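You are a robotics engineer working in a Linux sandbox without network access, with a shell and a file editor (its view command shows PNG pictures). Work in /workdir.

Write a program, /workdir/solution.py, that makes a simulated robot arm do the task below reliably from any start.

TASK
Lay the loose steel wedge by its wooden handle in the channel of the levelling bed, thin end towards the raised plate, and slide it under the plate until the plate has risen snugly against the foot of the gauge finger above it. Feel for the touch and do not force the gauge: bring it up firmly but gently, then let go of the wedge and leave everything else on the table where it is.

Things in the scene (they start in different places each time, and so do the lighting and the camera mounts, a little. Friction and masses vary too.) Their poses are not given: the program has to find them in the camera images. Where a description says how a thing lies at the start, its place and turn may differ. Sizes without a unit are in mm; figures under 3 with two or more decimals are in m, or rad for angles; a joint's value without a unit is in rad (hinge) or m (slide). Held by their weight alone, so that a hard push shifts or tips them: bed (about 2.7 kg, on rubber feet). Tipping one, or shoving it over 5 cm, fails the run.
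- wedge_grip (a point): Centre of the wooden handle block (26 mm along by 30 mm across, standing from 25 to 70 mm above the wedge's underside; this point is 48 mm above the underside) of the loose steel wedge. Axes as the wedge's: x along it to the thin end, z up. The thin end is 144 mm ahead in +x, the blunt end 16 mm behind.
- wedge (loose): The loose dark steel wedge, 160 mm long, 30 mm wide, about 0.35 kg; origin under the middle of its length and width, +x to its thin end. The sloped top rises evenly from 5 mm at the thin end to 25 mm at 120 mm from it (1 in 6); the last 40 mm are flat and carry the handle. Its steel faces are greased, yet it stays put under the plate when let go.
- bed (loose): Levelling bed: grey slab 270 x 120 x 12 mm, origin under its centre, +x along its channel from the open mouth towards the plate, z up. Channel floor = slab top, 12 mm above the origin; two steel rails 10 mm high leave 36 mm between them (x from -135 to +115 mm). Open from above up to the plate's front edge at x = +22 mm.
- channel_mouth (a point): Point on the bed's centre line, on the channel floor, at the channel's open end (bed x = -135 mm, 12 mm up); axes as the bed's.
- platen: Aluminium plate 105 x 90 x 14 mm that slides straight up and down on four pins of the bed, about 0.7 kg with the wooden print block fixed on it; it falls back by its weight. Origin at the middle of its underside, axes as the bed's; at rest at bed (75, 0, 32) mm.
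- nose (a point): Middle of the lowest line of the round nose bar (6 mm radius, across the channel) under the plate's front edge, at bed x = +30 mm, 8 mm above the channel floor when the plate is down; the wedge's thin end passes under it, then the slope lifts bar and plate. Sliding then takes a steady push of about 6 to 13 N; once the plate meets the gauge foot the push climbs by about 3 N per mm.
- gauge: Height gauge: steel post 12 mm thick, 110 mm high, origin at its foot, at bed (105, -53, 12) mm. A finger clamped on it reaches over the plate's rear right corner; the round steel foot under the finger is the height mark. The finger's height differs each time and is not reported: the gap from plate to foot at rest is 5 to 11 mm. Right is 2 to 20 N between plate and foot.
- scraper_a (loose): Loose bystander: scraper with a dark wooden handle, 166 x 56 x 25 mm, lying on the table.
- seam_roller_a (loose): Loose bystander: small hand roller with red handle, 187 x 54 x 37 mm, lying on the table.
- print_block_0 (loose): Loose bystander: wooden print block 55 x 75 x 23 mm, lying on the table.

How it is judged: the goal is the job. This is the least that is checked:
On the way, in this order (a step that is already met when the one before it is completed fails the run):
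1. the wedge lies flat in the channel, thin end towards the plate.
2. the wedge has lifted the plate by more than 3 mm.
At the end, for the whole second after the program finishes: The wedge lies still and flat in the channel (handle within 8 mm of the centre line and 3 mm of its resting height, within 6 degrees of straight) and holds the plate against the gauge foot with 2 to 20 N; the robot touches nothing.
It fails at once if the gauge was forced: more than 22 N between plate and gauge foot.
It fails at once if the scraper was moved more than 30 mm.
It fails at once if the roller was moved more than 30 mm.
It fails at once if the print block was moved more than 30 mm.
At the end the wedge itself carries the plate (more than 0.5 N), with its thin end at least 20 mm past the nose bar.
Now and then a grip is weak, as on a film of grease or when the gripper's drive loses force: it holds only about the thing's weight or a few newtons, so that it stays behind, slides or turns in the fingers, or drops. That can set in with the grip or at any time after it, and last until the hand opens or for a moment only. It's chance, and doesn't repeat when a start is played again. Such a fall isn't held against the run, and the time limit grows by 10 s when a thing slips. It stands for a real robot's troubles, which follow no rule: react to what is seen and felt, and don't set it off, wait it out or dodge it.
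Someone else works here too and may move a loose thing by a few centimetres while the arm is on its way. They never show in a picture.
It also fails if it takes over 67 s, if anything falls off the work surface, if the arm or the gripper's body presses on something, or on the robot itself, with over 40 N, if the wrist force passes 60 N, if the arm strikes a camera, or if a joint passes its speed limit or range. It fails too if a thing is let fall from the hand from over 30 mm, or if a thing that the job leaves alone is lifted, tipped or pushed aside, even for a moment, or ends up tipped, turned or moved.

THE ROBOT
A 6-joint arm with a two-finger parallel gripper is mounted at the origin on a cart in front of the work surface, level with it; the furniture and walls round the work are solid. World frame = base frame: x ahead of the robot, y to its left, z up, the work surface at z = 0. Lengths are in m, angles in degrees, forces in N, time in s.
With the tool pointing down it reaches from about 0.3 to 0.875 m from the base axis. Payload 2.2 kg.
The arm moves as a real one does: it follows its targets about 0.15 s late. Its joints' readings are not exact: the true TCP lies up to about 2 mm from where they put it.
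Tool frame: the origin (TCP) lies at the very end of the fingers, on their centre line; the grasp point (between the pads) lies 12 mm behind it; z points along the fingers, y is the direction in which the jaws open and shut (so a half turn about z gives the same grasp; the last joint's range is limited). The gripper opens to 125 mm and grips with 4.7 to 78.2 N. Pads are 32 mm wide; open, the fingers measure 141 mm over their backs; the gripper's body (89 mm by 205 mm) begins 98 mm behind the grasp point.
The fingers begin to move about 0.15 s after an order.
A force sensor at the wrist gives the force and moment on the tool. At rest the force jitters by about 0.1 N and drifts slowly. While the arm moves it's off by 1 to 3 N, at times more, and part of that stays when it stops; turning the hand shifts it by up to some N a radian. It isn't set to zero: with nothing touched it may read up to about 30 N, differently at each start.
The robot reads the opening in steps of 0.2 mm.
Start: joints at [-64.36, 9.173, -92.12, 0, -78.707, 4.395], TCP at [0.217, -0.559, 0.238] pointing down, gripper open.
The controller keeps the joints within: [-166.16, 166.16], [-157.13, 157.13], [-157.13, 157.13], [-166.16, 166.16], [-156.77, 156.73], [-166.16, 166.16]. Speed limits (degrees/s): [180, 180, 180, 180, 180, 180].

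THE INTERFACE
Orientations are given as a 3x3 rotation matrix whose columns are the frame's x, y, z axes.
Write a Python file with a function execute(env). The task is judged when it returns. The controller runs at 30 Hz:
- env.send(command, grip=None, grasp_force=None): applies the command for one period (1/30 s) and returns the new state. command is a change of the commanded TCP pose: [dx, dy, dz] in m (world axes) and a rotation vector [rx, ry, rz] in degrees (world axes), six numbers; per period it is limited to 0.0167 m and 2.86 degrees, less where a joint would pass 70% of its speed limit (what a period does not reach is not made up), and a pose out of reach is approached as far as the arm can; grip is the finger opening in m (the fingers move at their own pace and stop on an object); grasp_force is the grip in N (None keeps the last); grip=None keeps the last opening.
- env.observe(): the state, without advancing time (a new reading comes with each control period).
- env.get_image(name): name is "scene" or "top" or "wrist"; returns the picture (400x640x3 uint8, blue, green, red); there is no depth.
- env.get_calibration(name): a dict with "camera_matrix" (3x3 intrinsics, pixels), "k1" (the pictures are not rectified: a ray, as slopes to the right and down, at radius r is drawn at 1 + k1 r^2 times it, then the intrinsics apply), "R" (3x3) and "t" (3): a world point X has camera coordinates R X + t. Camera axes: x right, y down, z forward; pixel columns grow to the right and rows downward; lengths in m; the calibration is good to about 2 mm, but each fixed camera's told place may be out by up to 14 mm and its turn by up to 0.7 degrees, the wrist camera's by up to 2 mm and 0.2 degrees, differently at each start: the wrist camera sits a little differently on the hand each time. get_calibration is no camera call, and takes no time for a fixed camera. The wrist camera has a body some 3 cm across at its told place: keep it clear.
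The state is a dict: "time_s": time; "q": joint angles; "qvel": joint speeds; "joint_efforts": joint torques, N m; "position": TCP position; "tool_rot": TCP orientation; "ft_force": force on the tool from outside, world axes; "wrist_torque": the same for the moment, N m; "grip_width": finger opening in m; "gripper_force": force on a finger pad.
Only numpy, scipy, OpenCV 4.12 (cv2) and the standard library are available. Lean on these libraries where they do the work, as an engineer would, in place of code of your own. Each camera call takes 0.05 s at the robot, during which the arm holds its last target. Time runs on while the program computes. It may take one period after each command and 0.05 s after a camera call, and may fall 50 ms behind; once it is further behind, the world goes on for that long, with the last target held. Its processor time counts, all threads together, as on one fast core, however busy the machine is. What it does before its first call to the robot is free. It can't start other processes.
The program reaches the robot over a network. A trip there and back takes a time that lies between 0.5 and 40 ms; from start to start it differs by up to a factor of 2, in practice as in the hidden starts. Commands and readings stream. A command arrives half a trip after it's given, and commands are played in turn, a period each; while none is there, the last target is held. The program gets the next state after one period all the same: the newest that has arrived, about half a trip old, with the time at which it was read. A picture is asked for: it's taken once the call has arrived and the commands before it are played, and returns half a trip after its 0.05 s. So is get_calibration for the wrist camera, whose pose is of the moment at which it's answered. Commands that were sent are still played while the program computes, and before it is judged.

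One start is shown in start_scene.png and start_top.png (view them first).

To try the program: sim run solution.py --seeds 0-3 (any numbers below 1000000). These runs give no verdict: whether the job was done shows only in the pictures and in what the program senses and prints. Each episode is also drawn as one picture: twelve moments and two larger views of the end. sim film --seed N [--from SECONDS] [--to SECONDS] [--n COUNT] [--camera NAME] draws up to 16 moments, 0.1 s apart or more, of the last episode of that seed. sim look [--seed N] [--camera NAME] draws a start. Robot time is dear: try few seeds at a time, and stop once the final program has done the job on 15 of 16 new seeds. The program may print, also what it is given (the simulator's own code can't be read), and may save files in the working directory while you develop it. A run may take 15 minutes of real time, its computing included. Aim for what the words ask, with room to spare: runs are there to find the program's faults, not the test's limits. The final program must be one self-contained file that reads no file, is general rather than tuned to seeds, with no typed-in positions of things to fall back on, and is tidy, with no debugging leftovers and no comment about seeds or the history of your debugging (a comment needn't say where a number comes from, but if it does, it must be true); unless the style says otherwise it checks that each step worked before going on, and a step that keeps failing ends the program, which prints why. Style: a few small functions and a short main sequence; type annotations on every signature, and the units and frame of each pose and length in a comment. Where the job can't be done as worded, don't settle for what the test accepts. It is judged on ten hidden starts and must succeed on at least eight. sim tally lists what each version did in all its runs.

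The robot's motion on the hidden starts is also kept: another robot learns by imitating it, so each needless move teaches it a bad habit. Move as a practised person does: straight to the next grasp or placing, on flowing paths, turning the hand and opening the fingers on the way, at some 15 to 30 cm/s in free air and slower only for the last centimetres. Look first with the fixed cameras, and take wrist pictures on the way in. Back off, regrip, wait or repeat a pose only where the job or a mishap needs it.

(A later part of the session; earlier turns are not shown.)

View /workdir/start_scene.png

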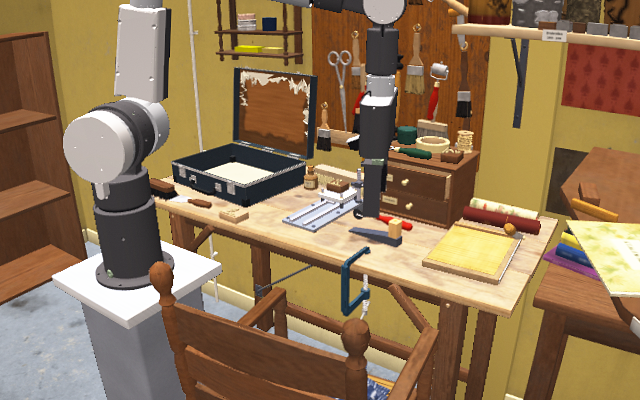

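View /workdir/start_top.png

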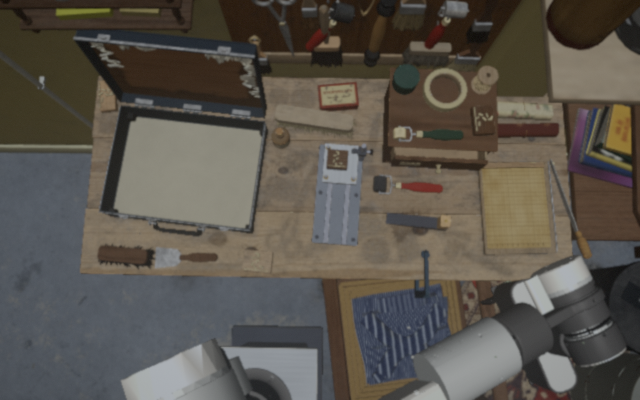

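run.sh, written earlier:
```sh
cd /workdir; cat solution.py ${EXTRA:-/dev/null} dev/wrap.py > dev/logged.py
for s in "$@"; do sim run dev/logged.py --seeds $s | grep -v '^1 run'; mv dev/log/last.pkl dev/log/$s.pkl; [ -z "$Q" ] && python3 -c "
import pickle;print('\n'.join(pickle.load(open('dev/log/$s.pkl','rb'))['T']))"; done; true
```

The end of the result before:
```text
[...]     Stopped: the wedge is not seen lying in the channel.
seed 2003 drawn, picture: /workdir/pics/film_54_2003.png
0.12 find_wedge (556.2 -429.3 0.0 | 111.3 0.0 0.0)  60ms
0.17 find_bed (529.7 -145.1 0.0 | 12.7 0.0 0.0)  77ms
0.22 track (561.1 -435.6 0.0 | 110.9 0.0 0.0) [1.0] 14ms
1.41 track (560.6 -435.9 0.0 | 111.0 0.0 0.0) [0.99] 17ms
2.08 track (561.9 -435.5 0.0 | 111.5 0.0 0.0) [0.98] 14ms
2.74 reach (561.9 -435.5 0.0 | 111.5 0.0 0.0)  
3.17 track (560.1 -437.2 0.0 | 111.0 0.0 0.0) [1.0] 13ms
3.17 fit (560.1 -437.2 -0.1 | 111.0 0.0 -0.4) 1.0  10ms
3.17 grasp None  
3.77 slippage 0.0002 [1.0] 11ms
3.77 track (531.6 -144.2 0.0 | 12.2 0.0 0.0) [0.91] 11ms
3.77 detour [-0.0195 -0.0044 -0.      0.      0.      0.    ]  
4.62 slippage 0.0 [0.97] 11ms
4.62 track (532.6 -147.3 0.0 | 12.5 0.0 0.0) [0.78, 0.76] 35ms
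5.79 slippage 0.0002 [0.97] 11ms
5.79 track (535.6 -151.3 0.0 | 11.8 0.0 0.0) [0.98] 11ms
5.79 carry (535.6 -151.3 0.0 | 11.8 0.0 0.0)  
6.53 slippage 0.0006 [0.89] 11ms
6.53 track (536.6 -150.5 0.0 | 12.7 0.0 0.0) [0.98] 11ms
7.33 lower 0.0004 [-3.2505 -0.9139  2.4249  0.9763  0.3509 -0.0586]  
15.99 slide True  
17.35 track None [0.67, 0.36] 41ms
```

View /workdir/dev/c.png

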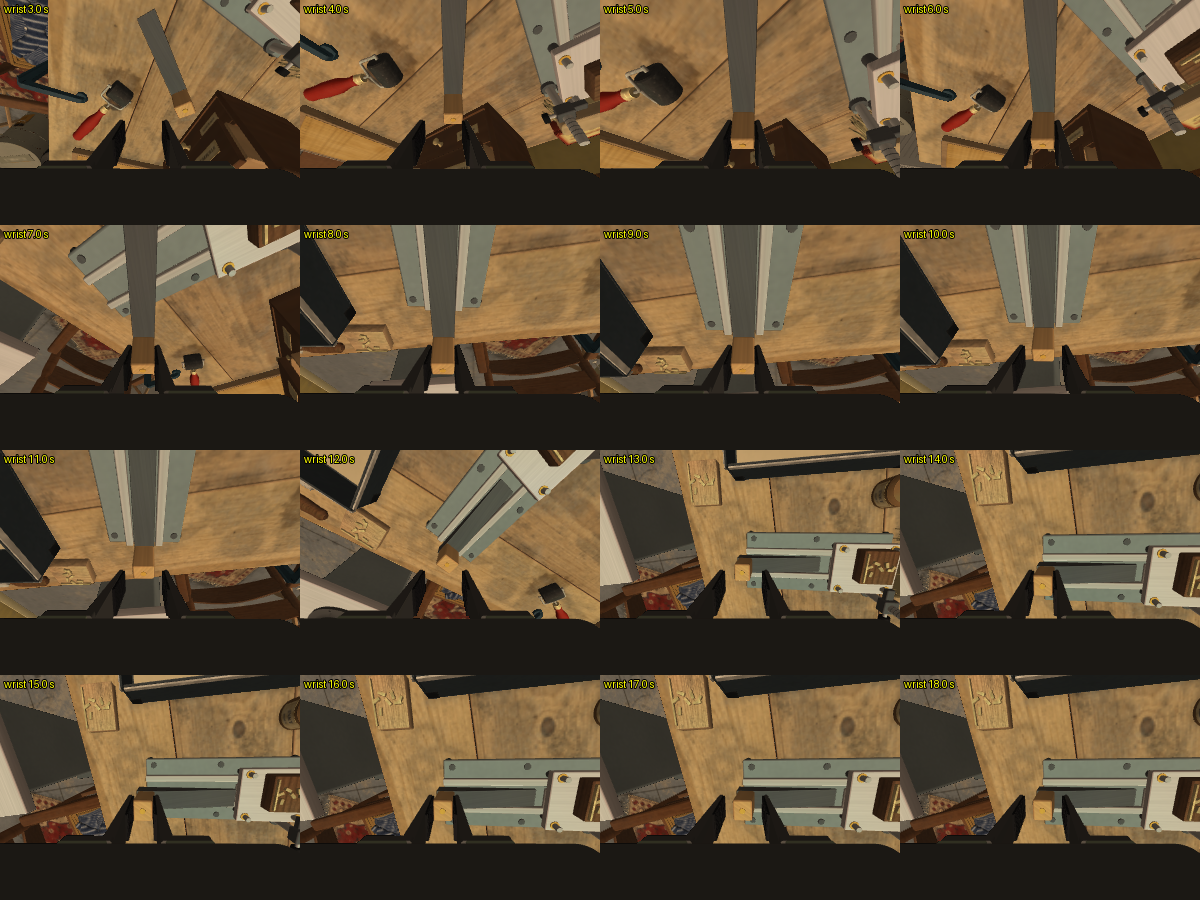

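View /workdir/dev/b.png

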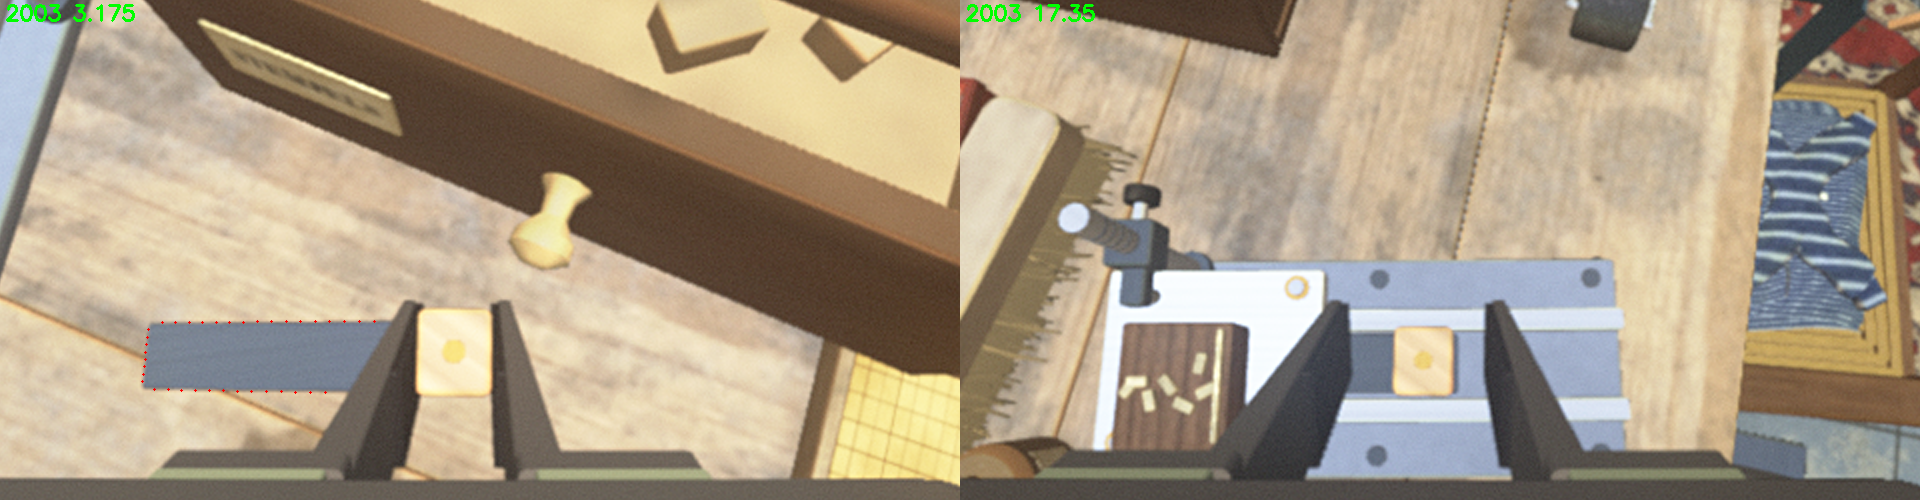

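```bash
cd /workdir && cat solution.py | sed -n 1,520p
```

```bash
cd /workdir && sed -n '521,$p' solution.py; cat dev/run.sh; sim tally
```

```text
"""Lay the wedge in the bed's channel and slide it in until the plate meets the gauge.

Units are m, s, N and rad. A pose is a 4x4 matrix that takes a thing's own frame to the
world (robot base) frame, unless its comment names another frame. The own frames are:
  hand:  origin at the TCP, x as the tool's, z from the fingertips up towards the wrist;
  wedge: origin on its underside below the handle's centre, x to the thin end, z up;
  bed:   origin under its centre, x along the channel towards the plate, z up.
A stance is a hand pose as six numbers: x, y, z (m, world) and yaw, pitch, roll (rad, ZYX).
"""
from dataclasses import dataclass, replace
from itertools import accumulate, product
from typing import Any, Callable, NamedTuple, Optional, Sequence

import cv2
import numpy as np
from numpy.linalg import inv, norm
from scipy.optimize import least_squares
from scipy.spatial.transform import Rotation

cv2.setNumThreads(1)
Array = np.ndarray


class Mishap(Exception):
    """A step did not work; the message says why."""


# ------------------------------------------------------------------ geometry

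def pose(shift: Sequence[float] = (0, 0, 0), turn: Sequence[float] = (0, 0, 0)) -> Array:
    """Pose from a position (m) and a rotation vector (rad), both in the parent frame."""
    matrix = np.eye(4)
    matrix[:3, :3] = cv2.Rodrigues(np.array(turn, float))[0]
    matrix[:3, 3] = shift
    return matrix


def apply(frame: Array, points: Array) -> Array:
    """Points (m) given in `frame`, expressed in its parent frame."""
    return points @ frame[:3, :3].T + frame[:3, 3]


def stance_pose(stance: Array) -> Array:
    """The hand's pose at a stance."""
    return pose(stance[:3], Rotation.from_euler("ZYX", stance[3:]).as_rotvec())


def base_angle(hand: Array) -> float:
    """Roughly the first joint's angle (rad) at the pose `hand`."""
    x, y, _ = apply(hand, WRIST)
    return float(np.arctan2(y, x) + np.arcsin(ARM_OFFSET / np.hypot(x, y)))


def wound(angle: float, near: float) -> float:
    """The same angle (rad), within half a turn of `near`."""
    return angle - 2 * np.pi * round((angle - near) / (2 * np.pi))


def stance_of(hand: Array) -> Array:
    """The stance for a hand pose, its yaw wound the way that the last joint can reach."""
    yaw, pitch, roll = Rotation.from_matrix(hand[:3, :3]).as_euler("ZYX")
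    return np.array([*hand[:3, 3], wound(yaw, base_angle(hand)), pitch, roll])


def wrist_allows(hand: Array) -> bool:
    """Whether the pose `hand` leaves the wrist bent and the last joint within its range."""
    wrist, base = apply(hand, WRIST) - SHOULDER, base_angle(hand)
    span = norm(wrist)
    dip = np.arccos(np.clip((span ** 2 + FOREARM ** 2 - UPPER_ARM ** 2) / (2 * span * FOREARM), -1, 1))
    dip -= np.arcsin(wrist[2] / span)
    forearm = np.array([np.cos(base), np.sin(base), -np.tan(dip)]) * np.cos(dip) @ hand[:3, :3]
    twist = wound(np.arctan2(-forearm[1], forearm[0]), stance_of(hand)[3] - base)
    return abs(twist) < TWIST_LIMIT and norm(forearm[:2]) > np.sin(LEAST_BEND)


def jacobian(joints: Array) -> Array:
    """The TCP's motion (m and rad, world axes) per rad of each joint, at these joint angles (rad)."""
    links = [pose(offset, np.multiply(axis, angle)) for (offset, axis), angle in zip(JOINTS, joints)]
    frames = np.array(list(accumulate(links, np.matmul)))
    axes = np.einsum("nij,nj->ni", frames[:, :3, :3], [axis for _, axis in JOINTS])
    return np.c_[np.cross(axes, frames[-1, :3, 3] - frames[:, :3, 3]), axes].T


def tilt(frame: Array) -> float:
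    """Angle (rad) between a frame's z axis and its parent's."""
    return float(np.arccos(min(frame[2, 2], 1)))


def levelled(frame: Array) -> Array:
    """The pose with the same origin and heading as `frame`, but with z straight up."""
    return pose(frame[:3, 3], (0, 0, np.arctan2(frame[1, 0], frame[0, 0])))


def box(x: Sequence[float], y: Sequence[float], z: Sequence[float]) -> Array:
    """Every point (m) with these coordinates; for two of each, the corners of a box."""
    return np.array(list(product(x, y, z)))


def hull(corners: Array) -> tuple[Array, Array]:
    """Indices of the convex hull of 2-D corners, and the outward normal of the side after each."""
    order = cv2.convexHull(corners.astype(np.float32), returnPoints=False).ravel()
    side = corners[np.roll(order, -1)] - corners[order]
    return order, side[:, ::-1] * (1, -1) / (norm(side, axis=1, keepdims=True) + 1e-9)


def depth_in(corners: Array, points: Array) -> Array:
    """How far 2-D points lie inside the convex hull of `corners` (same unit; negative outside)."""
    order, normals = hull(corners)
    return ((corners[order] * normals).sum(1) - points @ normals.T).min(-1)


def clearance(corners: Array, points: Array) -> float:
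    """Gap (m) seen from above between a convex thing and the nearest of some points (m, world)."""
    return float(-depth_in(corners[:, :2], points[:, :2]).max())


# The robot.
PERIOD = 1 / 30  # s
START = np.array([0.217, -0.559, 0.238, np.radians(-68.755), 0, 0])  # stance commanded at the start
SHOULDER = np.array([0, 0, 0.34])  # m, world
UPPER_ARM, FOREARM, ARM_OFFSET = 0.404, 0.544, 0.046  # m; the offset is sideways from the base axis
JOINTS = [(SHOULDER, (0, 0, 1)), ((0, 0.016, 0), (0, 1, 0)),  # offset (m) and axis in the link before
          ((0, 0, UPPER_ARM), (0, -1, 0)), ((0, 0, FOREARM), (0, 0, 1)),
          ((0, -0.062, 0), (0, -1, 0)), ((0, 0, 0.393), (0, 0, 1))]
TWIST_LIMIT, LEAST_BEND = np.radians(156), np.radians(18)  # of the last joint and the one before
SPEED, TURN_SPEED, RAMP = 0.26, np.radians(76), 0.4  # m/s, rad/s, s to get up to speed
# Parts of the hand (m, hand frame); the finger as it is with the jaws shut.
WRIST, SENSOR, PADS = box((0,), (0,), (0.393, 0.25, 0.012))
CAMERA = np.array([0.077, 0, 0.205])
FINGER = np.vstack([box((-0.016, 0.016), (0, 0.008), (0,)), box((-0.016, 0.012), (0, 0.016), (0.1,))])
PALM = box((-0.04, 0.017), (-0.13, 0.13), (0.11,))  # as it covers the wrist picture
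BODY_RIM = box((-0.036, 0, 0.036), np.linspace(-0.103, 0.103, 11), (0.11,))
# The fixed furniture (m, world): the bench's x and y range to search, and the chest to keep off.
BENCH = ((0.335, 0.76), (-0.62, 0.05))
CHEST = box((0.607, 0.9), (-0.575, -0.315), (0, 0.18))
# The wedge (m, wedge frame).
HEEL, TIP = -0.016, 0.144
STEEL = np.vstack([box((x,), (-0.015, 0.015), (z,)) for x, z in
                   [(HEEL, 0), (TIP, 0), (TIP, 0.005), (0.024, 0.025), (HEEL, 0.025)]])
HANDLE = box((-0.013, 0.013), (-0.015, 0.015), (0.025, 0.07))
HANDLE_TOP = HANDLE[1::2]
GRIP_POINT = np.array([0, 0, 0.053])
SEAT = np.array([0.04, 0, 0])  # below the centre of mass
# The bed (m, bed frame).
FLOOR, NOSE = 0.012, 0.03  # z of the channel floor, x of the nose bar
SLAB = box((-0.135, 0.135), (-0.06, 0.06), (0.001, FLOOR))
PLATE = np.vstack([box((0.0225, 0.1275), (-0.045, 0.045), (0.024, 0.052)),
                   box((0.05, 0.11), (-0.02, 0.04), (0.072,))])  # with its nose bar and block
PLATE_EDGE = box((0.0225,), np.linspace(-0.04, 0.04, 14), (0.046,))
GAUGE = box((0.09, 0.12), (-0.068, -0.038), (FLOOR, 0.122))
# The job.
OPENING, GRIP_FORCE = 0.052, 60.0  # m, N
HOVER = 0.055  # m above a grip at which the hand travels, empty or with the wedge
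LAID = pose((0.008 - TIP, 0, FLOOR))  # pose of the wedge when laid down, bed frame
STANDOFF = pose((-0.025, 0, HOVER - FLOOR)) @ LAID  # and where its way down begins, bed frame
WEDGE_WEIGHT, PLATE_WEIGHT = 3.4, 6.9  # N
SNUG = 10.0  # N aimed for between plate and gauge foot
PRESS = 6.5  # N on the floor while sliding, the wedge's weight included
FRICTION = 0.28  # of the greased steel, roughly
GIVE = np.array([0, 4e-4, 4e-4, 0.02, 0.03, 0.02])  # m/s per N and rad/s per N m, bed axes
# Stretches of the slide (m that the thin end is past the nose bar): before it meets the bar,
# while it lifts the plate short of the lowest gauge setting, and beyond the highest setting.
IDLE, LIFTING, DEEPEST = (-0.012, 0.012), (0.025, 0.044), 0.1
TRIES = 5
# Pictures.
CELL = 0.004  # m between the bench points that are searched
BLOOM = 0.4  # pixels by which blur moves an edge towards its dark side
FLAT, ANY_WAY = (0, 1, 5), (0, 1, 2, 3, 4, 5)  # freedoms of a fit: levelled x, y, z, turns about them


# -------------------------------------------------------------------- vision

@dataclass
class View:
    """A picture with what is needed to draw the world into it."""
    image: Array
    calibration: dict
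    camera: Array  # pose of the camera
    covers: list[Array]  # corners (m, world) of convex things that are in the way

    def project(self, points: Array) -> Array:
        """Pixels (column, row) of world points (m)."""
        local = (points - self.camera[:3, 3]) @ self.camera[:3, :3]
        ray = np.clip(local[..., :2] / np.maximum(local[..., 2:], 0.01), -1.7, 1.7)
        ray *= 1 + self.calibration["k1"] * (ray[..., :1] ** 2 + ray[..., 1:] ** 2)
        matrix = np.asarray(self.calibration["camera_matrix"])
        return ray @ matrix[:2, :2].T + matrix[:2, 2]

    def behind(self, place: Array, *parts: Array) -> "View":
        """This view, also covered by these parts (corners, m, own frame) of a thing at `place`."""
        return replace(self, covers=self.covers + [apply(place, part) for part in parts])

    def shows(self, points: Array) -> Array:
        """Which world points (m) fall in the picture, clear of the covers."""
        pixels = self.project(points)
        shown = np.all((pixels > 3) & (pixels < np.array(self.image.shape[1::-1]) - 4), axis=-1)
        for cover in self.covers:
            shown &= depth_in(self.project(cover), pixels) < -3
        return shown

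    def sample(self, pixels: Array) -> Array:
        """Colours at a 2-D array of pixels."""
        return cv2.remap(self.image, pixels.astype(np.float32), None, cv2.INTER_LINEAR,
                         borderMode=cv2.BORDER_REPLICATE).astype(np.float32)


class Edges(NamedTuple):
    """Where a thing's edges should show in a picture."""
    points: Array  # m, world
    normals: Array  # unit vectors in the picture
    colours: Array  # blue, green, red weights whose sum rises along each normal
    dark: Array  # whether each has dark steel on its inner side


class Match(NamedTuple):
    """A thing's pose, and the share of its expected edges that the picture bears out."""
    place: Array
    support: float


Outline = Callable[[View, Array], Edges]


def silhouette(view: View, corners: Array) -> tuple[Array, Array]:
    """Points (m, world) round a convex solid's outline, and their outward normals in the picture."""
    order, normals = hull(view.project(corners))
    starts, ends = corners[order], corners[np.roll(order, -1)]
    counts = np.minimum(50 * np.sqrt(norm(ends - starts, axis=1)),
                        0.7 * norm(view.project(ends) - view.project(starts), axis=1)).astype(int)
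    points = [np.linspace(a, b, n + 2)[1:-1] for a, b, n in zip(starts, ends, counts)]
    return np.vstack(points), np.repeat(normals, counts, axis=0)


def wedge_outline(view: View, wedge: Array) -> Edges:
    """Edges of the dark steel, and of the handle's bright top, for the pose `wedge`."""
    steel, handle, top = (apply(wedge, part) for part in (STEEL, HANDLE, HANDLE_TOP))
    (outer, out), (rim, off_handle), (crest, off_top) = (silhouette(view, p) for p in (steel, handle, top))
    points, normals = np.vstack([outer, rim, crest]), np.vstack([out, -off_handle, -off_top])
    dark = np.arange(len(points)) < len(outer) + len(rim)
    colours = np.where(dark[:, None], (-1, 0, 2), (0, 1, 0))
    in_front = (inv(wedge) @ view.camera)[2, 3] > HANDLE[0, 2]  # whether the handle hides the steel
    lit = tilt(wedge) < 0.7  # whether the handle's top faces the light
    keep = view.shows(points) & np.r_[(depth_in(view.project(handle), view.project(outer)) < -1) | ~in_front,
                                      (depth_in(view.project(steel), view.project(rim)) > 1) & in_front,
                                      (depth_in(view.project(handle), view.project(crest)) > 2) & lit]
    return Edges(points[keep], normals[keep], colours[keep], dark[keep])


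def bed_outline(view: View, bed: Array) -> Edges:
    """Edges of the grey slab against the wood, and the bright plate's front, for the pose `bed`."""
    outer, outward = silhouette(view, apply(bed, SLAB))
    front = apply(bed, PLATE_EDGE)
    side = view.project(front[-1]) - view.project(front[0])
    normals = np.vstack([outward, np.tile(side[::-1] * (-1, 1) / (norm(side) + 1e-9), (len(front), 1))])
    colours = np.repeat([(-1, 0, 1), (0, 1, 0)], (len(outer), len(front)), axis=0)
    keep = np.r_[view.behind(bed, PLATE, GAUGE).shows(outer), view.shows(front)]
    return Edges(np.vstack([outer, front])[keep], normals[keep], colours[keep], np.zeros(keep.sum(), bool))


def snap(view: View, edges: Edges, reach: int) -> tuple[Array, Array]:
    """The sharpest pixel within `reach` pixels across each edge, and whether it is sharp enough."""
    steps = np.arange(-reach - 1, reach + 1.1, 0.25)
    pixels = view.project(edges.points)
    colours = view.sample(pixels[:, None] + steps[:, None] * edges.normals[:, None])
    profile = np.einsum("nsc,nc->ns", colours, edges.colours)
    rise = profile[:, 8:] - profile[:, :-8]
    darkness = np.where(edges.dark[:, None], (colours[:, :-8, 2] + 10) ** -2, 1)
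    best = np.argmax(rise * darkness * (1 - 0.4 * (steps[4:-4] / reach) ** 2), axis=1)
    strength = rise[np.arange(len(best)), best]
    return (pixels + (steps[4 + best, None] + BLOOM) * edges.normals,
            strength > max(8, 0.2 * np.percentile(strength, 80)))


def fit(view: View, outline: Outline, place: Array, freedoms: Sequence[int] = FLAT) -> Match:
    """Move the pose `place` on to the picture's nearby edges."""
    axes = np.diag([0.003] * 3 + [0.03] * 3)[list(freedoms)]  # m, rad
    for reach in (8, 8, 5, 5, 3) if freedoms == ANY_WAY else (8, 5, 3):
        edges = outline(view, place)
        if len(edges.points) < 20:
            return Match(place, 0.0)
        found, sharp = snap(view, edges, reach)
        frame = levelled(place)
        own = apply(inv(frame), edges.points)

        def misses(change: Array) -> Array:
            pixels = view.project(apply(frame @ pose(*np.split(change @ axes, 2)), own))
            return np.r_[((pixels - found) * edges.normals).sum(1) * sharp, 0.3 * change]

        result = least_squares(misses, np.zeros(len(axes)), loss="soft_l1" if reach > 5 else "cauchy",
                               ftol=1e-3, max_nfev=15)
        place = frame @ pose(*np.split(result.x @ axes, 2)) @ inv(frame) @ place
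    return Match(place, float(np.mean(sharp & (np.abs(result.fun[:len(sharp)]) < 1.5))))


def scan(view: View, outline: Outline, place: Array) -> Array:
    """The pose on a coarse grid round `place` whose outline has the most contrast."""
    shifts = box(*[np.arange(-0.06, 0.061, 0.0075)] * 2, (0,))  # m, world
    best = (-np.inf, place)
    for yaw in np.radians(np.arange(-21, 22, 7)):
        turned = pose(place[:3, 3], (0, 0, yaw)) @ pose(-place[:3, 3]) @ place
        points, normals, colours, _ = (part[::2] for part in outline(view, turned))
        if len(points) == 0:
            continue
        pixels = view.project(points + shifts[:, None])
        step = view.sample(pixels + 5 * normals) - view.sample(pixels - 5 * normals)
        score = np.tanh(np.einsum("snc,nc->sn", step, colours) / 60).mean(1)
        if score.max() > best[0]:
            best = (score.max(), pose(shifts[score.argmax()]) @ turned)
    return best[1]


def locate(view: View, outline: Outline, place: Array) -> Match:
    """The best match within some centimetres of the pose `place`."""
    match = fit(view, outline, place)
    if match.support > 0.88:
        return match
    return max(match, fit(view, outline, scan(view, outline, place)), key=lambda m: m.support)


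def track(view: View, outline: Outline, place: Array) -> Optional[Array]:
    """The pose of a thing last seen at the pose `place`, or None if the picture does not show it."""
    match = locate(view, outline, place)
    return match.place if match.support > 0.7 else None


def greyness(view: View, dark: bool) -> tuple[Array, Array, Array]:
    """A grid of bench points (m, world), how grey (and dark) each looks from 0 to 1, and which show."""
    grid = np.stack(np.meshgrid(np.arange(*BENCH[0], CELL), np.arange(*BENCH[1], CELL), FLOOR,
                                indexing="ij"), -1)[:, :, 0]
    shown = view.shows(grid)
    logs = np.log(view.sample(view.project(grid)) + 8)
    logs -= np.median(logs[shown], axis=0)
    shade = np.interp(logs[..., 1], (-0.35, -0.1), (1, 0)) if dark else 1
    return grid, np.clip((logs[..., 0] - logs[..., 2]) / 0.2, 0, 1) * shade * shown, shown


def grey_patches(view: View, length: float, width: float, dark: bool) -> list[Array]:
    """Poses of the likeliest dark or light grey rectangles of this size (m) on the wooden bench."""
    grid, likeness, _ = greyness(view, dark)
    border = 0.012  # m
    span = int((np.hypot(length, width) / 2 + border) / CELL) + 1
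    x, y = np.mgrid[-span:span + 1, -span:span + 1] * CELL
    yaws, scores = np.radians(np.arange(0, 180, 7.5)), []
    for yaw in yaws:
        outside = np.maximum(np.abs(x * np.cos(yaw) + y * np.sin(yaw)) - length / 2,
                             np.abs(y * np.cos(yaw) - x * np.sin(yaw)) - width / 2)
        inner, ring = outside < 0, (outside > 0) & (outside < border)
        scores.append(cv2.filter2D(likeness, -1, inner / inner.sum() - ring / ring.sum(),
                                   borderType=cv2.BORDER_CONSTANT))
    score, turn, patches = np.max(scores, axis=0), yaws[np.argmax(scores, axis=0)], []
    enough = 0.7 * score.max()
    while score.max() >= enough and len(patches) < 6:
        column, row = cv2.minMaxLoc(score)[3]
        patches += [pose((*grid[row, column, :2], 0), (0, 0, turn[row, column] - end))
                    for end in (0, np.pi)]
        cv2.circle(score, (column, row), span, -1.0, -1)
    return patches


def on_bench(wedge: Array) -> Array:
    """The pose `wedge`, moved up or down until the steel touches the bench."""
    return pose((0, 0, -apply(wedge, STEEL)[:, 2].min())) @ wedge


def find_wedge(view: View) -> Array:
    """The wedge's pose from an overhead view; the light handle tells its ends apart."""
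    def merit(match: Match) -> float:
        top = view.sample(view.project(apply(match.place, HANDLE_TOP[None] * (0.5, 0.5, 1))))
        return match.support + 0.5 * top[..., 1].mean() / view.image[::8, ::8, 1].mean()

    matches = [fit(view, wedge_outline, patch @ pose((-0.076, 0, 0)))
               for patch in grey_patches(view, 0.136, 0.03, dark=True)]
    matches = [m for m in matches if m.support > 0.6 and clearance(CHEST, apply(m.place, STEEL)) > -0.03]
    if not matches:
        raise Mishap("the wedge is not to be seen standing on the bench")
    return max(matches, key=merit).place


def find_fallen(view: View, near: Array) -> Optional[Array]:
    """The pose of a wedge that came down near the pose `near`: upright, on its side or askew."""
    grid, likeness, shown = greyness(view, dark=True)
    pixels, gain = view.project(grid[shown]), (likeness[shown] - 0.5) / 300

    def merit(match: Match) -> float:
        steel, handle = (depth_in(view.project(apply(match.place, p)), pixels) > 0 for p in (STEEL, HANDLE))
        return match.support + gain[steel & ~handle].sum()

    guesses = [on_bench(patch @ pose((back, 0, 0), (roll, 0, 0)) @ pose((0, 0, -0.01)))
               for patch in grey_patches(view, 0.15, 0.03, dark=True)
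               if norm(patch[:3, 3] - apply(near, SEAT)) < 0.18
               for back, roll in product((-0.044, -0.064, -0.084), (0, -np.pi / 2, np.pi / 2))]
    lying = sorted((fit(view, wedge_outline, guess) for guess in (on_bench(near), *guesses)), key=merit)[-3:]
    askew = [fit(view, wedge_outline, match.place @ pose(turn=(roll, 0, 0)), ANY_WAY)
             for match, roll in product(lying, (0, -0.35, 0.35))]
    lying += [fit(view, wedge_outline, pose((0, 0, FLOOR)) @ match.place) for match in lying]
    matches = lying + [Match(place, support - 0.06) for place, support in askew]  # these must do better
    matches = [m for m in matches if m.support > 0.72 and abs(m.place[2, 0]) < 0.2
               and -0.008 < apply(m.place, STEEL)[:, 2].min() < 0.028]
    return max(matches, key=merit).place if matches else None


def find_bed(view: View) -> Array:
    """The bed's pose from an overhead view."""
    patches = grey_patches(view, 0.27, 0.12, dark=False)
    match = max((locate(view, bed_outline, patch) for patch in patches), key=lambda m: m.support)
    if match.support < 0.6:
        raise Mishap("the bed is not to be seen")
    return match.place


# -------------------------------------------------------------------- motion

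def progress(elapsed: Any, duration: float) -> Any:
    """Share of a move done after `elapsed` s: it speeds up smoothly, cruises and slows down."""
    times = np.linspace(0, duration, 80)
    middles = (times[1:] + times[:-1]) / 2
    ramp = np.minimum(middles, duration - middles) / min(RAMP, duration / 2)
    way = np.r_[0, np.cumsum(np.sin(np.pi / 2 * np.minimum(ramp, 1)) ** 2)]
    return np.interp(elapsed, times, way / way[-1])


def move_time(change: Array) -> float:
    """Duration (s) of a change of stance in free air."""
    cruise = max(norm(change[:3]) / SPEED, norm(change[3:]) / TURN_SPEED)
    return float(cruise + RAMP if cruise > RAMP else max(2 * np.sqrt(cruise * RAMP), 0.2))


class Hold(NamedTuple):
    """How the wedge sits in the fingers."""
    width: float  # m between the pads
    wedge: Array  # its pose in the hand frame
    pictured: Array  # the same from the wrist picture alone, which later pictures are compared with


class Robot:
    """The arm, moved by strokes that may overlap so that its path flows, and its sensors."""

    def __init__(self, env: Any) -> None:
        self.env = env
        self.lens = env.get_calibration("wrist")
        self.state = env.observe()
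        self.mount = inv(self.hand) @ self.camera_pose(self.lens)  # wrist camera, hand frame
        self.stance = START.copy()  # as commanded so far
        self.goal = START.copy()  # stance at which the strokes end
        self.clock = 0.0  # s of commands sent
        self.strokes: list[tuple[Array, float, float]] = []  # change of stance, start, duration
        self.opening = OPENING  # m, as commanded
        self.hold: Optional[Hold] = None

    @staticmethod
    def camera_pose(calibration: dict) -> Array:
        """A camera's pose from its calibration."""
        return inv(pose(calibration["t"], Rotation.from_matrix(calibration["R"]).as_rotvec()))

    @property
    def hand(self) -> Array:
        """The hand's measured pose."""
        hand = pose(self.state["position"])
        hand[:3, :3] = np.asarray(self.state["tool_rot"]) * (1, -1, -1)
        return hand

    @property
    def wrench(self) -> Array:
        """Force (N) and moment (N m) on the tool, world axes, with the sensor's offset."""
        return np.r_[self.state["ft_force"], self.state["wrist_torque"]]

    @property
    def remaining(self) -> float:
        """Time (s) until the last stroke ends."""
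        return max((start + duration - self.clock for _, start, duration in self.strokes), default=0.0)

    @property
    def on_handle(self) -> bool:
        """Whether the fingers are shut on something as thick as the handle."""
        return self.opening == 0 and 0.024 < self.state["grip_width"] < 0.036

    @property
    def grip_lost(self) -> bool:
        """Whether the fingers have gone slack, shut or been prised apart since they took hold."""
        return self.hold is not None and (abs(self.state["grip_width"] - self.hold.width) > 0.002
                                          or self.state["gripper_force"] < 1)

    @property
    def wedge(self) -> Array:
        """The held wedge's pose."""
        return self.hand @ self.hold.wedge

    def stance_for(self, wedge: Array) -> Array:
        """The stance that puts the held wedge at the pose `wedge`."""
        return stance_of(wedge @ inv(self.hold.wedge))

    def aim(self, goal: Array, duration: float = 0.0, delay: float = 0.0) -> None:
        """Add a stroke of at least `duration` s, due in `delay` s, that ends at the stance `goal`."""
        change = goal - self.goal
        self.strokes.append((change, self.clock + delay, max(duration, move_time(change))))
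        self.goal = goal.copy()

    def halt(self) -> None:
        """Drop what is left of the strokes."""
        self.strokes, self.goal = [], self.stance.copy()

    def step_to(self, clock: float) -> Array:
        """The change of stance that the strokes ask for by the time `clock` (s)."""
        return self.goal - self.stance - sum(change * (1 - progress(clock - start, duration))
                                             for change, start, duration in self.strokes)

    def motion(self, step: Array) -> Array:
        """A change of stance as a shift (m) and a rotation vector (rad), world axes."""
        turn = stance_pose(self.stance + step)[:3, :3] @ stance_pose(self.stance)[:3, :3].T
        return np.r_[step[:3], Rotation.from_matrix(turn).as_rotvec()]

    def excess(self, step: Array) -> float:
        """By what factor, 1 or more, a step must shrink so that the controller plays all of it."""
        rate = self.motion(step) / PERIOD
        joints = np.radians(self.state["q"] + 0.12 * np.asarray(self.state["qvel"]))
        joint_rates = np.linalg.lstsq(jacobian(joints), rate, rcond=None)[0]
        return max(1, norm(rate[:3]) / 0.4, norm(rate[3:]) / np.radians(82),
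                   np.abs(joint_rates).max() / np.radians(105))

    def tick(self) -> None:
```

```text
        """Send one period's command, slowing the strokes down where they would be too fast."""
        self.clock += PERIOD / self.excess(self.step_to(self.clock + PERIOD))
        self.strokes = [stroke for stroke in self.strokes if stroke[1] + stroke[2] > self.clock]
        step = self.step_to(self.clock)
        step /= self.excess(step)
        shift, turn = np.split(self.motion(step), 2)
        self.stance = self.stance + step
        self.state = self.env.send(np.r_[shift, np.degrees(turn)], grip=self.opening, grasp_force=GRIP_FORCE)

    def run(self, until: float = 0.0) -> None:
        """Play the strokes until `until` s of them remain, feeling for knocks and for a lost grip."""
        usual = self.wrench[:3]
        while self.remaining > until:
            self.tick()
            knock = self.wrench[:3] - usual
            if norm(knock) > 12:
                self.strokes = []
                self.goal = stance_of(pose(0.005 * knock / norm(knock)) @ self.hand)
                for _ in range(6):
                    self.tick()
                raise Mishap("the hand ran into something")
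            if self.grip_lost:
                raise Mishap("the fingers lost their hold")
            usual += 0.05 * knock

    def settle(self) -> Array:
        """Wait for the arm to come to rest; returns the wrench then."""
        readings = []
        for _ in range(14):
            self.tick()
            readings.append(self.wrench)
        return np.mean(readings[-5:], axis=0)

    def look_from_top(self) -> View:
        """A picture from the overhead camera."""
        calibration = self.env.get_calibration("top")
        return View(self.env.get_image("top"), calibration, self.camera_pose(calibration), [])

    def look(self) -> tuple[View, Array]:
        """A wrist picture, and the hand's pose at the moment it was taken."""
        before, asked = stance_of(self.hand), self.state["time_s"]
        image = self.env.get_image("wrist")
        self.state = self.env.observe()
        share = 1 - 0.05 / max(self.state["time_s"] - asked, 0.05)
        hand = stance_pose(before + share * (stance_of(self.hand) - before))
        view = View(image, self.lens, hand @ self.mount, [])
        return view.behind(hand, *fingers(self.state["grip_width"]), PALM), hand


def fingers(opening: float) -> tuple[Array, Array]:
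    """Corners (m, hand frame) of the two fingers at this opening (m)."""
    finger = FINGER + (0, opening / 2, 0)
    return finger, finger * (1, -1, 1)


def raised(stance: Array, height: float) -> Array:
    """The stance `height` m higher."""
    return stance + (0, 0, height, 0, 0, 0)


def hover(stance: Array, opening: float) -> Array:
    """The stance HOVER higher, drawn back if fingers at this opening (m) would brush the chest."""
    gap = clearance(CHEST, apply(stance_pose(stance), np.vstack(fingers(opening))))
    return stance + (-np.clip(0.01 - gap, 0, 0.05), 0, HOVER, 0, 0, 0)


def choose_grip(stance: Array, wedge: Array, bed: Array) -> Array:
    """The hand's pose on the handle (wedge frame): clear of the chest, with little turning.

    Jaws along the wedge are preferred: they keep it level and push it without relying on friction.
    """
    options = []
    toppled = tilt(wedge) > 1
    point = GRIP_POINT + (0, 0.01 * wedge[2, 1] * toppled, 0)  # keeps the fingertips off the bench
    leans = (-45, 45) if toppled else (0, -15, 15, -25, 25, -35, 35)  # degrees
    for quarter, lean in product(range(4), np.radians(leans)):
        grip = pose(point, (0, 0, quarter * np.pi / 2)) @ pose(turn=(0, lean, 0)) @ pose(-PADS)
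        take, put = wedge @ grip, bed @ LAID @ grip
        if tilt(take) < 1.1 and wrist_allows(take) and wrist_allows(put):
            turning = np.abs(np.diff([stance[3], stance_of(take)[3], stance_of(put)[3]])).sum()
            leaning = 4 * np.hypot(tilt(take), tilt(put)) + 2 * abs(stance_of(take)[4] - stance[4])
            crowding = max(0, 0.01 - clearance(CHEST, apply(take, BODY_RIM)))
            crowding += max(0, 0.15 - apply(take, CAMERA)[2])
            options.append((turning + leaning + 5 * (quarter % 2 == 0) + 600 * crowding, grip))
    if not options:
        raise Mishap("the wrist cannot turn to the handle")
    return min(options, key=lambda option: option[0])[1]


def detour(start: Array, end: Array, held: Array, bed: Array) -> Array:
    """The least swerve (change of stance) towards the robot that keeps the thin end off tall things."""
    duration = move_time(end - start)
    times = np.linspace(0, duration, 25)[3:, None]
    bulge = progress(times, duration / 2) - progress(times - duration / 2, duration / 2)
    hands = [stance_pose(stance) for stance in start + progress(times, duration) * (end - start)]
    corners = np.array([apply(hand @ held, STEEL) for hand in hands])
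    for size in np.arange(0, 0.11, 0.02):
        swerve = -size * bed[:3, 0]
        swept = (corners + bulge[..., None] * swerve).reshape(-1, 3)
        if min(clearance(thing, swept) for thing in (CHEST, apply(bed, PLATE), apply(bed, GAUGE))) > 0.02:
            break
    return np.r_[swerve, 0, 0, 0]


# --------------------------------------------------------------------- steps

def in_channel(wedge: Array, bed: Array) -> bool:
    """Whether the pose `wedge` lies between the rails, thin end towards the plate."""
    heel, tip = apply(inv(bed) @ wedge, box((HEEL, TIP), (0,), (0,)))
    return (max(abs(heel[1]), abs(tip[1])) < 0.006 and heel[0] < tip[0] and tip[0] > -0.025
            and abs(wedge[2, 3] - FLOOR) < 0.006 and tilt(wedge) < 0.06)


def flat_in_channel(wedge: Array, bed: Array) -> Array:
    """The pose on the channel's floor and centre line that is nearest to the pose `wedge`."""
    return bed @ pose(((inv(bed) @ wedge)[0, 3], 0, FLOOR))


def past_nose(wedge: Array, bed: Array) -> float:
    """How far (m) the thin end is past the nose bar at the pose `wedge`."""
    return float((inv(bed) @ wedge)[0, 3] + TIP - NOSE)


def jaws_along(held: Array) -> bool:
    """Whether the jaws open along a wedge that has the pose `held` in the hand frame."""
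    return abs(held[1, 0]) > 0.7


def fit_between_pads(view: View, hand: Array, held: Array) -> Match:
    """The wedge's pose (hand frame), slid and turned from `held` in the plane of the pads."""
    match = fit(view, wedge_outline, hand @ held, (1, 2, 3) if jaws_along(held) else (0, 2, 4))
    return Match(inv(hand) @ match.place, match.support)


def slippage(robot: Robot, view: View, hand: Array) -> float:
    """How far (m) a wrist picture shows the wedge to have slipped; brings the hold up to date."""
    hold = robot.hold
    pictured, support = fit_between_pads(view, hand, hold.pictured)
    if support < 0.6:
        return np.inf
    slip = norm(apply(pictured, SEAT) - apply(hold.pictured, SEAT))
    if slip > 0.002:
        robot.hold = Hold(hold.width, pictured @ inv(hold.pictured) @ hold.wedge, pictured)
    return float(slip)


def inspect(robot: Robot, bed: Array, allowed: float = 0.012) -> Optional[Array]:
    """Check that the wedge has slipped less than `allowed` (m); returns the bed's pose if seen."""
    view, hand = robot.look()
    if slippage(robot, view, hand) > allowed:
        raise Mishap("the wedge slipped in the fingers")
    return track(view.behind(hand @ robot.hold.wedge, STEEL, HANDLE), bed_outline, bed)


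def reach(robot: Robot, wedge: Array, bed: Array) -> Array:
    """Bring the open fingers round the handle, steering by wrist pictures; returns the wedge's pose."""
    for ahead in (0.0, 0.8, 0.2, 0.1, 0.0, 0.0):  # s before arrival at which to look
        robot.run(until=ahead)
        seen = track(robot.look()[0], wedge_outline, wedge)
        wedge = wedge if seen is None else seen
        grip = stance_of(wedge @ choose_grip(robot.goal, wedge, bed))
        change = hover(grip, OPENING) - robot.goal
        if norm(change[:2]) > 0.006 or norm(change[3:]) > 0.08:
            if change[2] > 0.01:
                robot.aim(raised(robot.goal, change[2]))
                robot.run(until=0.15)
            robot.aim(hover(grip, OPENING), robot.remaining)
        if seen is not None and robot.remaining < 0.25:
            robot.aim(grip, 0.75)
            robot.run(until=0.1)
            return wedge
    raise Mishap("the wrist camera does not show the wedge where it was")


def grasp(robot: Robot, wedge: Array, bed: Array) -> None:
    """Close on the handle of the wedge at the pose `wedge`, and see how it sits in the fingers."""
    robot.opening = 0.0
    widths = []
    while len(widths) < 45 and (len(widths) < 10 or np.ptp(widths[-3:]) > 0.0003):
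        robot.tick()
        widths.append(robot.state["grip_width"])
    if not robot.on_handle:
        raise Mishap(f"the fingers closed to {widths[-1] * 1000:.0f} mm, which is not the handle")
    view, hand = robot.look()
    view = view.behind(bed, PLATE)
    held = inv(hand) @ wedge
    held[1, 3] = 0  # the jaws have centred it
    seen = track(view, wedge_outline, hand @ held)
    if seen is not None and abs((inv(hand) @ seen)[1, 3]) < 0.003:
        held = inv(hand) @ seen
    robot.hold = Hold(widths[-1], held, fit_between_pads(view, hand, held).place)


def let_go(robot: Robot) -> None:
    """Ease the strain in the arm, so that it does not spring, and open the fingers."""
    robot.halt()
    robot.aim(stance_of(robot.hand), 0.35)
    robot.hold = None
    while robot.remaining > 0:
        robot.tick()
    robot.opening = OPENING
    for _ in range(45):
        robot.tick()
        if robot.state["grip_width"] > 0.036:
            return
    raise Mishap("the fingers do not open")


def carry(robot: Robot, bed: Array) -> Array:
    """Lift the wedge and take it to above the channel; returns the bed's pose."""
    robot.aim(hover(robot.goal, robot.hold.width), 0.8)
    robot.run(until=0.3)
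    inspect(robot, bed, allowed=0.004)
    end = robot.stance_for(bed @ STANDOFF)
    duration, swerve = move_time(end - robot.goal), detour(robot.goal, end, robot.hold.wedge, bed)
    robot.aim(end)
    robot.aim(end + swerve, duration / 2)
    robot.aim(end, duration / 2, delay=duration / 2)
    for ahead in (*np.arange(0.25, duration - 0.3, 0.7)[::-1], 0.1, 0.0, 0.0):  # s before arrival
        robot.run(until=ahead)
        seen = inspect(robot, bed)
        if seen is not None:
            bed = seen
            robot.aim(robot.stance_for(bed @ STANDOFF), robot.remaining)
            if robot.remaining < 0.5:
                return bed
    raise Mishap("the wrist camera does not show the bed where it was")


def lower(robot: Robot, ground: float) -> tuple[float, Array]:
    """Lower the wedge until it is felt to land, near z = `ground` (m, world).

    Returns how far (m) above `ground` it stopped, and the wrench read while it hung free.
    """
    readings = [robot.wrench] * 4
    for _ in range(200):
        height = robot.wedge[2, 3] - ground
        speed = np.clip(2.5 * height, 0.005, 0.04)
        free = np.median(readings[-13:-3], axis=0)
        if robot.wrench[2] > free[2] + (2.5 if height < 0.003 else 5) or height < -0.006:
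            break
        robot.goal[2] -= speed * PERIOD
        robot.tick()
        readings.append(robot.wrench)
    robot.goal[2] += 0.12 * speed  # what the arm lags behind
    return height, free


def line_up(robot: Robot, bed: Array) -> Array:
    """Bring the wedge down to just above the rails and line it up; returns the bed's pose."""
    poised = pose((0, 0, 0.015)) @ LAID  # bed frame
    robot.aim(robot.stance_for(bed @ poised), 0.75)
    robot.run(until=0.1)
    seen = inspect(robot, bed)
    bed = bed if seen is None else seen
    robot.aim(robot.stance_for(bed @ poised))
    robot.run(until=0.21)
    return bed


def see_in_channel(robot: Robot, wedge: Array, bed: Array) -> Array:
    """The pose of the wedge that was let go in the channel near the pose `wedge`."""
    seen = track(robot.look()[0].behind(bed, PLATE), wedge_outline, flat_in_channel(wedge, bed))
    if seen is None or not in_channel(seen, bed):
        raise Mishap("the wedge is not seen lying in the channel")
    return seen


def grasp_in_channel(robot: Robot, wedge: Array, bed: Array) -> Array:
    """Take hold of a wedge that lies in the channel; returns the wrench as if it hung free."""
    weight = np.array([0, 0, -WEDGE_WEIGHT])
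    free = robot.settle() + np.r_[weight, np.cross(apply(wedge, SEAT) - apply(robot.hand, SENSOR), weight)]
    grasp(robot, see_in_channel(robot, wedge, bed), bed)
    return free


def regrip(robot: Robot, bed: Array) -> None:
    """Let the wedge settle in the channel and take a fresh hold."""
    wedge = robot.wedge
    let_go(robot)
    robot.settle()
    wedge = see_in_channel(robot, wedge, bed)
    robot.aim(robot.goal + np.r_[apply(wedge, GRIP_POINT) - apply(robot.hand, PADS), 0, 0, 0])
    robot.run(until=0.1)
    grasp(robot, wedge, bed)


def reaction(robot: Robot, bed: Array, free: Array) -> Array:
    """Force (N) and moment (N m, about SEAT) of the bed and the plate on the wedge, bed axes."""
    force, moment = np.split(robot.wrench - free, 2)
    lever = apply(robot.hand, SENSOR) - apply(robot.wedge, SEAT)
    return np.r_[force @ bed[:3, :3], (moment + np.cross(lever, force)) @ bed[:3, :3]]


def glide(robot: Robot, bed: Array, load: Array, speed: float) -> None:
    """Go along the channel at `speed` (m/s) for a period, giving way so that the wedge lies flat."""
    step = (GIVE * (load - (0, 0, PRESS, 0, 0, 0)) + (speed, 0, 0, 0, 0, 0)) * PERIOD
    hand = stance_pose(robot.goal)
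    seat = pose(apply(hand @ robot.hold.wedge, SEAT) - bed[:3, 3]) @ bed
    robot.goal = stance_of(seat @ pose(step[:3], step[3:]) @ inv(seat) @ hand)
    robot.tick()


def snug_push(felt: list[tuple[float, float]]) -> float:
    """The push (N) that puts SNUG on the gauge, scaled from the push that lifts the plate's weight.

    `felt` holds pairs of distance past the nose bar (m) and push (N).
    """
    idle, lifting = ([push for past, push in felt if low < past < high] for low, high in (IDLE, LIFTING))
    idle = idle or [FRICTION * PRESS]
    if not lifting or np.median(lifting) < np.median(idle) + 1:
        raise Mishap("the plate's weight was not felt on the wedge")
    climb = (np.median(lifting) - np.median(idle)) * SNUG / PLATE_WEIGHT
    return float(np.median(lifting) + np.clip(climb, 5, 9.5))


def stays_behind(robot: Robot, bed: Array) -> bool:
    """Whether a wedge that is pushed by the pads' friction alone is seen to lag behind them."""
    if jaws_along(robot.hold.wedge):
        return False
    view, hand = robot.look()
    expected = hand @ robot.hold.wedge
    seen = track(view.behind(bed, PLATE), wedge_outline, expected)
    return seen is not None and past_nose(seen, bed) < past_nose(expected, bed) - 0.003


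def slide(robot: Robot, bed: Array, free: Array, felt: list[tuple[float, float]]) -> bool:
    """Push the wedge in until the plate is snug, adding to `felt`; False if the grip gives first."""
    for count in range(1, 600):
        load, past = reaction(robot, bed, free), past_nose(robot.wedge, bed)
        felt.append((past, -load[0] - FRICTION * (load[2] - PRESS)))
        speed = np.interp(past, (0.005, *LIFTING), (0.04, 0.02, 0.011)) * min(1, count / 8)
        if past >= LIFTING[1]:
            short = snug_push(felt) - np.mean(felt[-4:], axis=0)[1]
            if short < 0:
                return True
            speed = min(speed, max(0.002 * short, 0.003))
        if past > DEEPEST or norm(load[:2]) > 27:
            raise Mishap(f"no clear touch: {-load[0]:.0f} N of push at {past * 1000:.0f} mm past the nose")
        glide(robot, bed, load, speed)
        if robot.grip_lost or (count % 15 == 0 and stays_behind(robot, bed)):
            return False
    raise Mishap("the wedge does not go in")


def survey(robot: Robot) -> tuple[Array, Array]:
    """The poses of the wedge and the bed, from the overhead camera."""
    view = robot.look_from_top()
    return find_wedge(view), find_bed(view)


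def set_down(robot: Robot, *rests: Array) -> None:
    """Put a badly held wedge down at the nearest of the poses `rests`, unless it drops first."""
    robot.hold = robot.hold._replace(width=robot.state["grip_width"])
    rest = min(rests, key=lambda place: norm(place[:2, 3] - robot.wedge[:2, 3]))
    over = robot.stance_for(rest)
    robot.aim(raised(over, robot.goal[2] - over[2]))
    try:
        robot.run()
    except Mishap:
        robot.halt()
    if robot.on_handle:
        lower(robot, rest[2, 3])


def free_hand(robot: Robot, wedge: Array, bed: Array) -> Array:
    """Empty and open the hand; returns about where the wedge, which last lay at `wedge`, now is."""
    robot.halt()
    if robot.hold is not None:
        if robot.on_handle:
            set_down(robot, wedge, bed @ LAID)
        wedge, robot.hold = robot.wedge, None
    if robot.on_handle:
        let_go(robot)
    else:
        robot.opening = OPENING
        robot.goal = raised(stance_of(robot.hand), 0.003)
        robot.aim(raised(robot.goal, 0.02))
    return wedge


def find_again(robot: Robot, near: Array, bed: Array) -> tuple[Array, Array]:
    """The poses of the wedge, lost near the pose `near`, and of the bed: from here or from above."""
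    for last_look in (False, True):
        robot.settle()
        view = robot.look()[0]
        wedge = find_fallen(view, near) if tilt(robot.hand) < 0.7 else None
        if wedge is not None:
            seen = track(view.behind(wedge, STEEL, HANDLE), bed_outline, bed)
            bed = bed if seen is None else seen
            return flat_in_channel(wedge, bed) if in_channel(wedge, bed) else wedge, bed
        if not last_look:
            robot.aim(hover(robot.goal, OPENING))
            robot.aim(hover(np.array([*near[:2, 3], 0.1, robot.goal[3], 0, 0]), OPENING), delay=0.4)
            robot.run(until=0.2)
    raise Mishap("the wedge cannot be found again")


def place_wedge(robot: Robot, wedge: Array, bed: Array) -> tuple[Array, Array]:
    """Get the wedge into the channel, still held; returns the bed's pose and the free wrench."""
    for _ in range(TRIES):
        try:
            wedge = reach(robot, wedge, bed)
            if in_channel(wedge, bed):
                return bed, grasp_in_channel(robot, wedge, bed)
            grasp(robot, wedge, bed)
            taken = robot.hold.wedge
            bed = carry(robot, bed)
            bed = line_up(robot, bed)
            height, free = lower(robot, FLOOR)
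            if abs(height) > 0.005 or max(tilt(wedge), tilt(inv(taken) @ robot.hold.wedge)) > 0.015:
                wedge = robot.wedge
                let_go(robot)
                raise Mishap("the wedge may not lie flat on the channel floor")
            return bed, free
        except Mishap as mishap:
            print(f"Mishap: {mishap}.")
            wedge, bed = find_again(robot, free_hand(robot, wedge, bed), bed)
    raise Mishap(f"the wedge could not be laid in the channel in {TRIES} tries")


def raise_plate(robot: Robot, bed: Array, free: Array) -> Array:
    """Slide the wedge home, with a fresh hold whenever the grip gives; returns the wedge's pose."""
    felt: list[tuple[float, float]] = []
    for _ in range(TRIES):
        if slide(robot, bed, free, felt):
            return robot.wedge
        print("Mishap: the grip gave while sliding.")
        regrip(robot, bed)
        reached = past_nose(robot.wedge, bed)
        felt = [reading for reading in felt if reading[0] < reached]
    raise Mishap(f"the grip gave {TRIES} times while sliding")


def withdraw(robot: Robot) -> None:
    """Let go and lift the hand clear."""
    let_go(robot)
    robot.aim(hover(robot.goal, OPENING), 0.7)
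    robot.run()


def execute(env: Any) -> None:
    """Do the job, or print why it could not be done."""
    robot = Robot(env)
    try:
        wedge, bed = survey(robot)
        bed, free = place_wedge(robot, wedge, bed)
        wedge = raise_plate(robot, bed, free)
        withdraw(robot)
        depth = past_nose(see_in_channel(robot, wedge, bed), bed)
        print(f"Done: the plate is snug, with the thin end {depth * 1000:.0f} mm past the nose bar.")
    except Mishap as mishap:
        print(f"Stopped: {mishap}.")
        if robot.hold is not None:
            withdraw(robot)
cd /workdir; cat solution.py ${EXTRA:-/dev/null} dev/wrap.py > dev/logged.py
for s in "$@"; do sim run dev/logged.py --seeds $s | grep -v '^1 run'; mv dev/log/last.pkl dev/log/$s.pkl; [ -z "$Q" ] && python3 -c "
import pickle;print('\n'.join(pickle.load(open('dev/log/$s.pkl','rb'))['T']))"; done; true
versions 1-14: 29 runs
version 15, dev/logged.py: 1 runs, on seeds 44; peak wrist force 17 N, highest fall 32 mm, largest shift of a thing to be left alone 0 mm
version 16, dev/logged.py: 1 runs, on seeds 23; peak wrist force 6 N, highest fall 21 mm, largest shift of a thing to be left alone 0 mm
version 17, dev/logged.py: 1 runs, on seeds 18; peak wrist force 7 N, highest fall 21 mm, largest shift of a thing to be left alone 5 mm
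version 18, dev/logged.py: 1 runs, on seeds 21; peak wrist force 14 N, highest fall 0 mm, largest shift of a thing to be left alone 0 mm
version 19, dev/logged.py: 1 runs, on seeds 23; peak wrist force 6 N, highest fall 28 mm, largest shift of a thing to be left alone 0 mm
version 20, dev/logged.py: 1 runs, on seeds 18; peak wrist force 14 N, highest fall 16 mm, largest shift of a thing to be left alone 5 mm
version 21, dev/logged.py: 1 runs, on seeds 23; peak wrist force 12 N, highest fall 21 mm, largest shift of a thing to be left alone 0 mm
version 22, dev/logged.py: 1 runs, on seeds 17; peak wrist force 15 N, highest fall 0 mm, largest shift of a thing to be left alone 0 mm
version 23, dev/logged.py: 1 runs, on seeds 23; peak wrist force 6 N, highest fall 28 mm, largest shift of a thing to be left alone 0 mm
version 24, dev/logged.py: 7 runs, on seeds 100-105,2003; peak wrist force 20 N, highest fall 0 mm, largest shift of a thing to be left alone 0 mm
version 25, dev/logged.py: 1 runs, on seeds 105; peak wrist force 15 N, highest fall 0 mm, largest shift of a thing to be left alone 0 mm
version 26, solution.py as it stands: 8 runs, on seeds 2000-2007; peak wrist force 20 N, highest fall 1 mm, largest shift of a thing to be left alone 11 mm
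```

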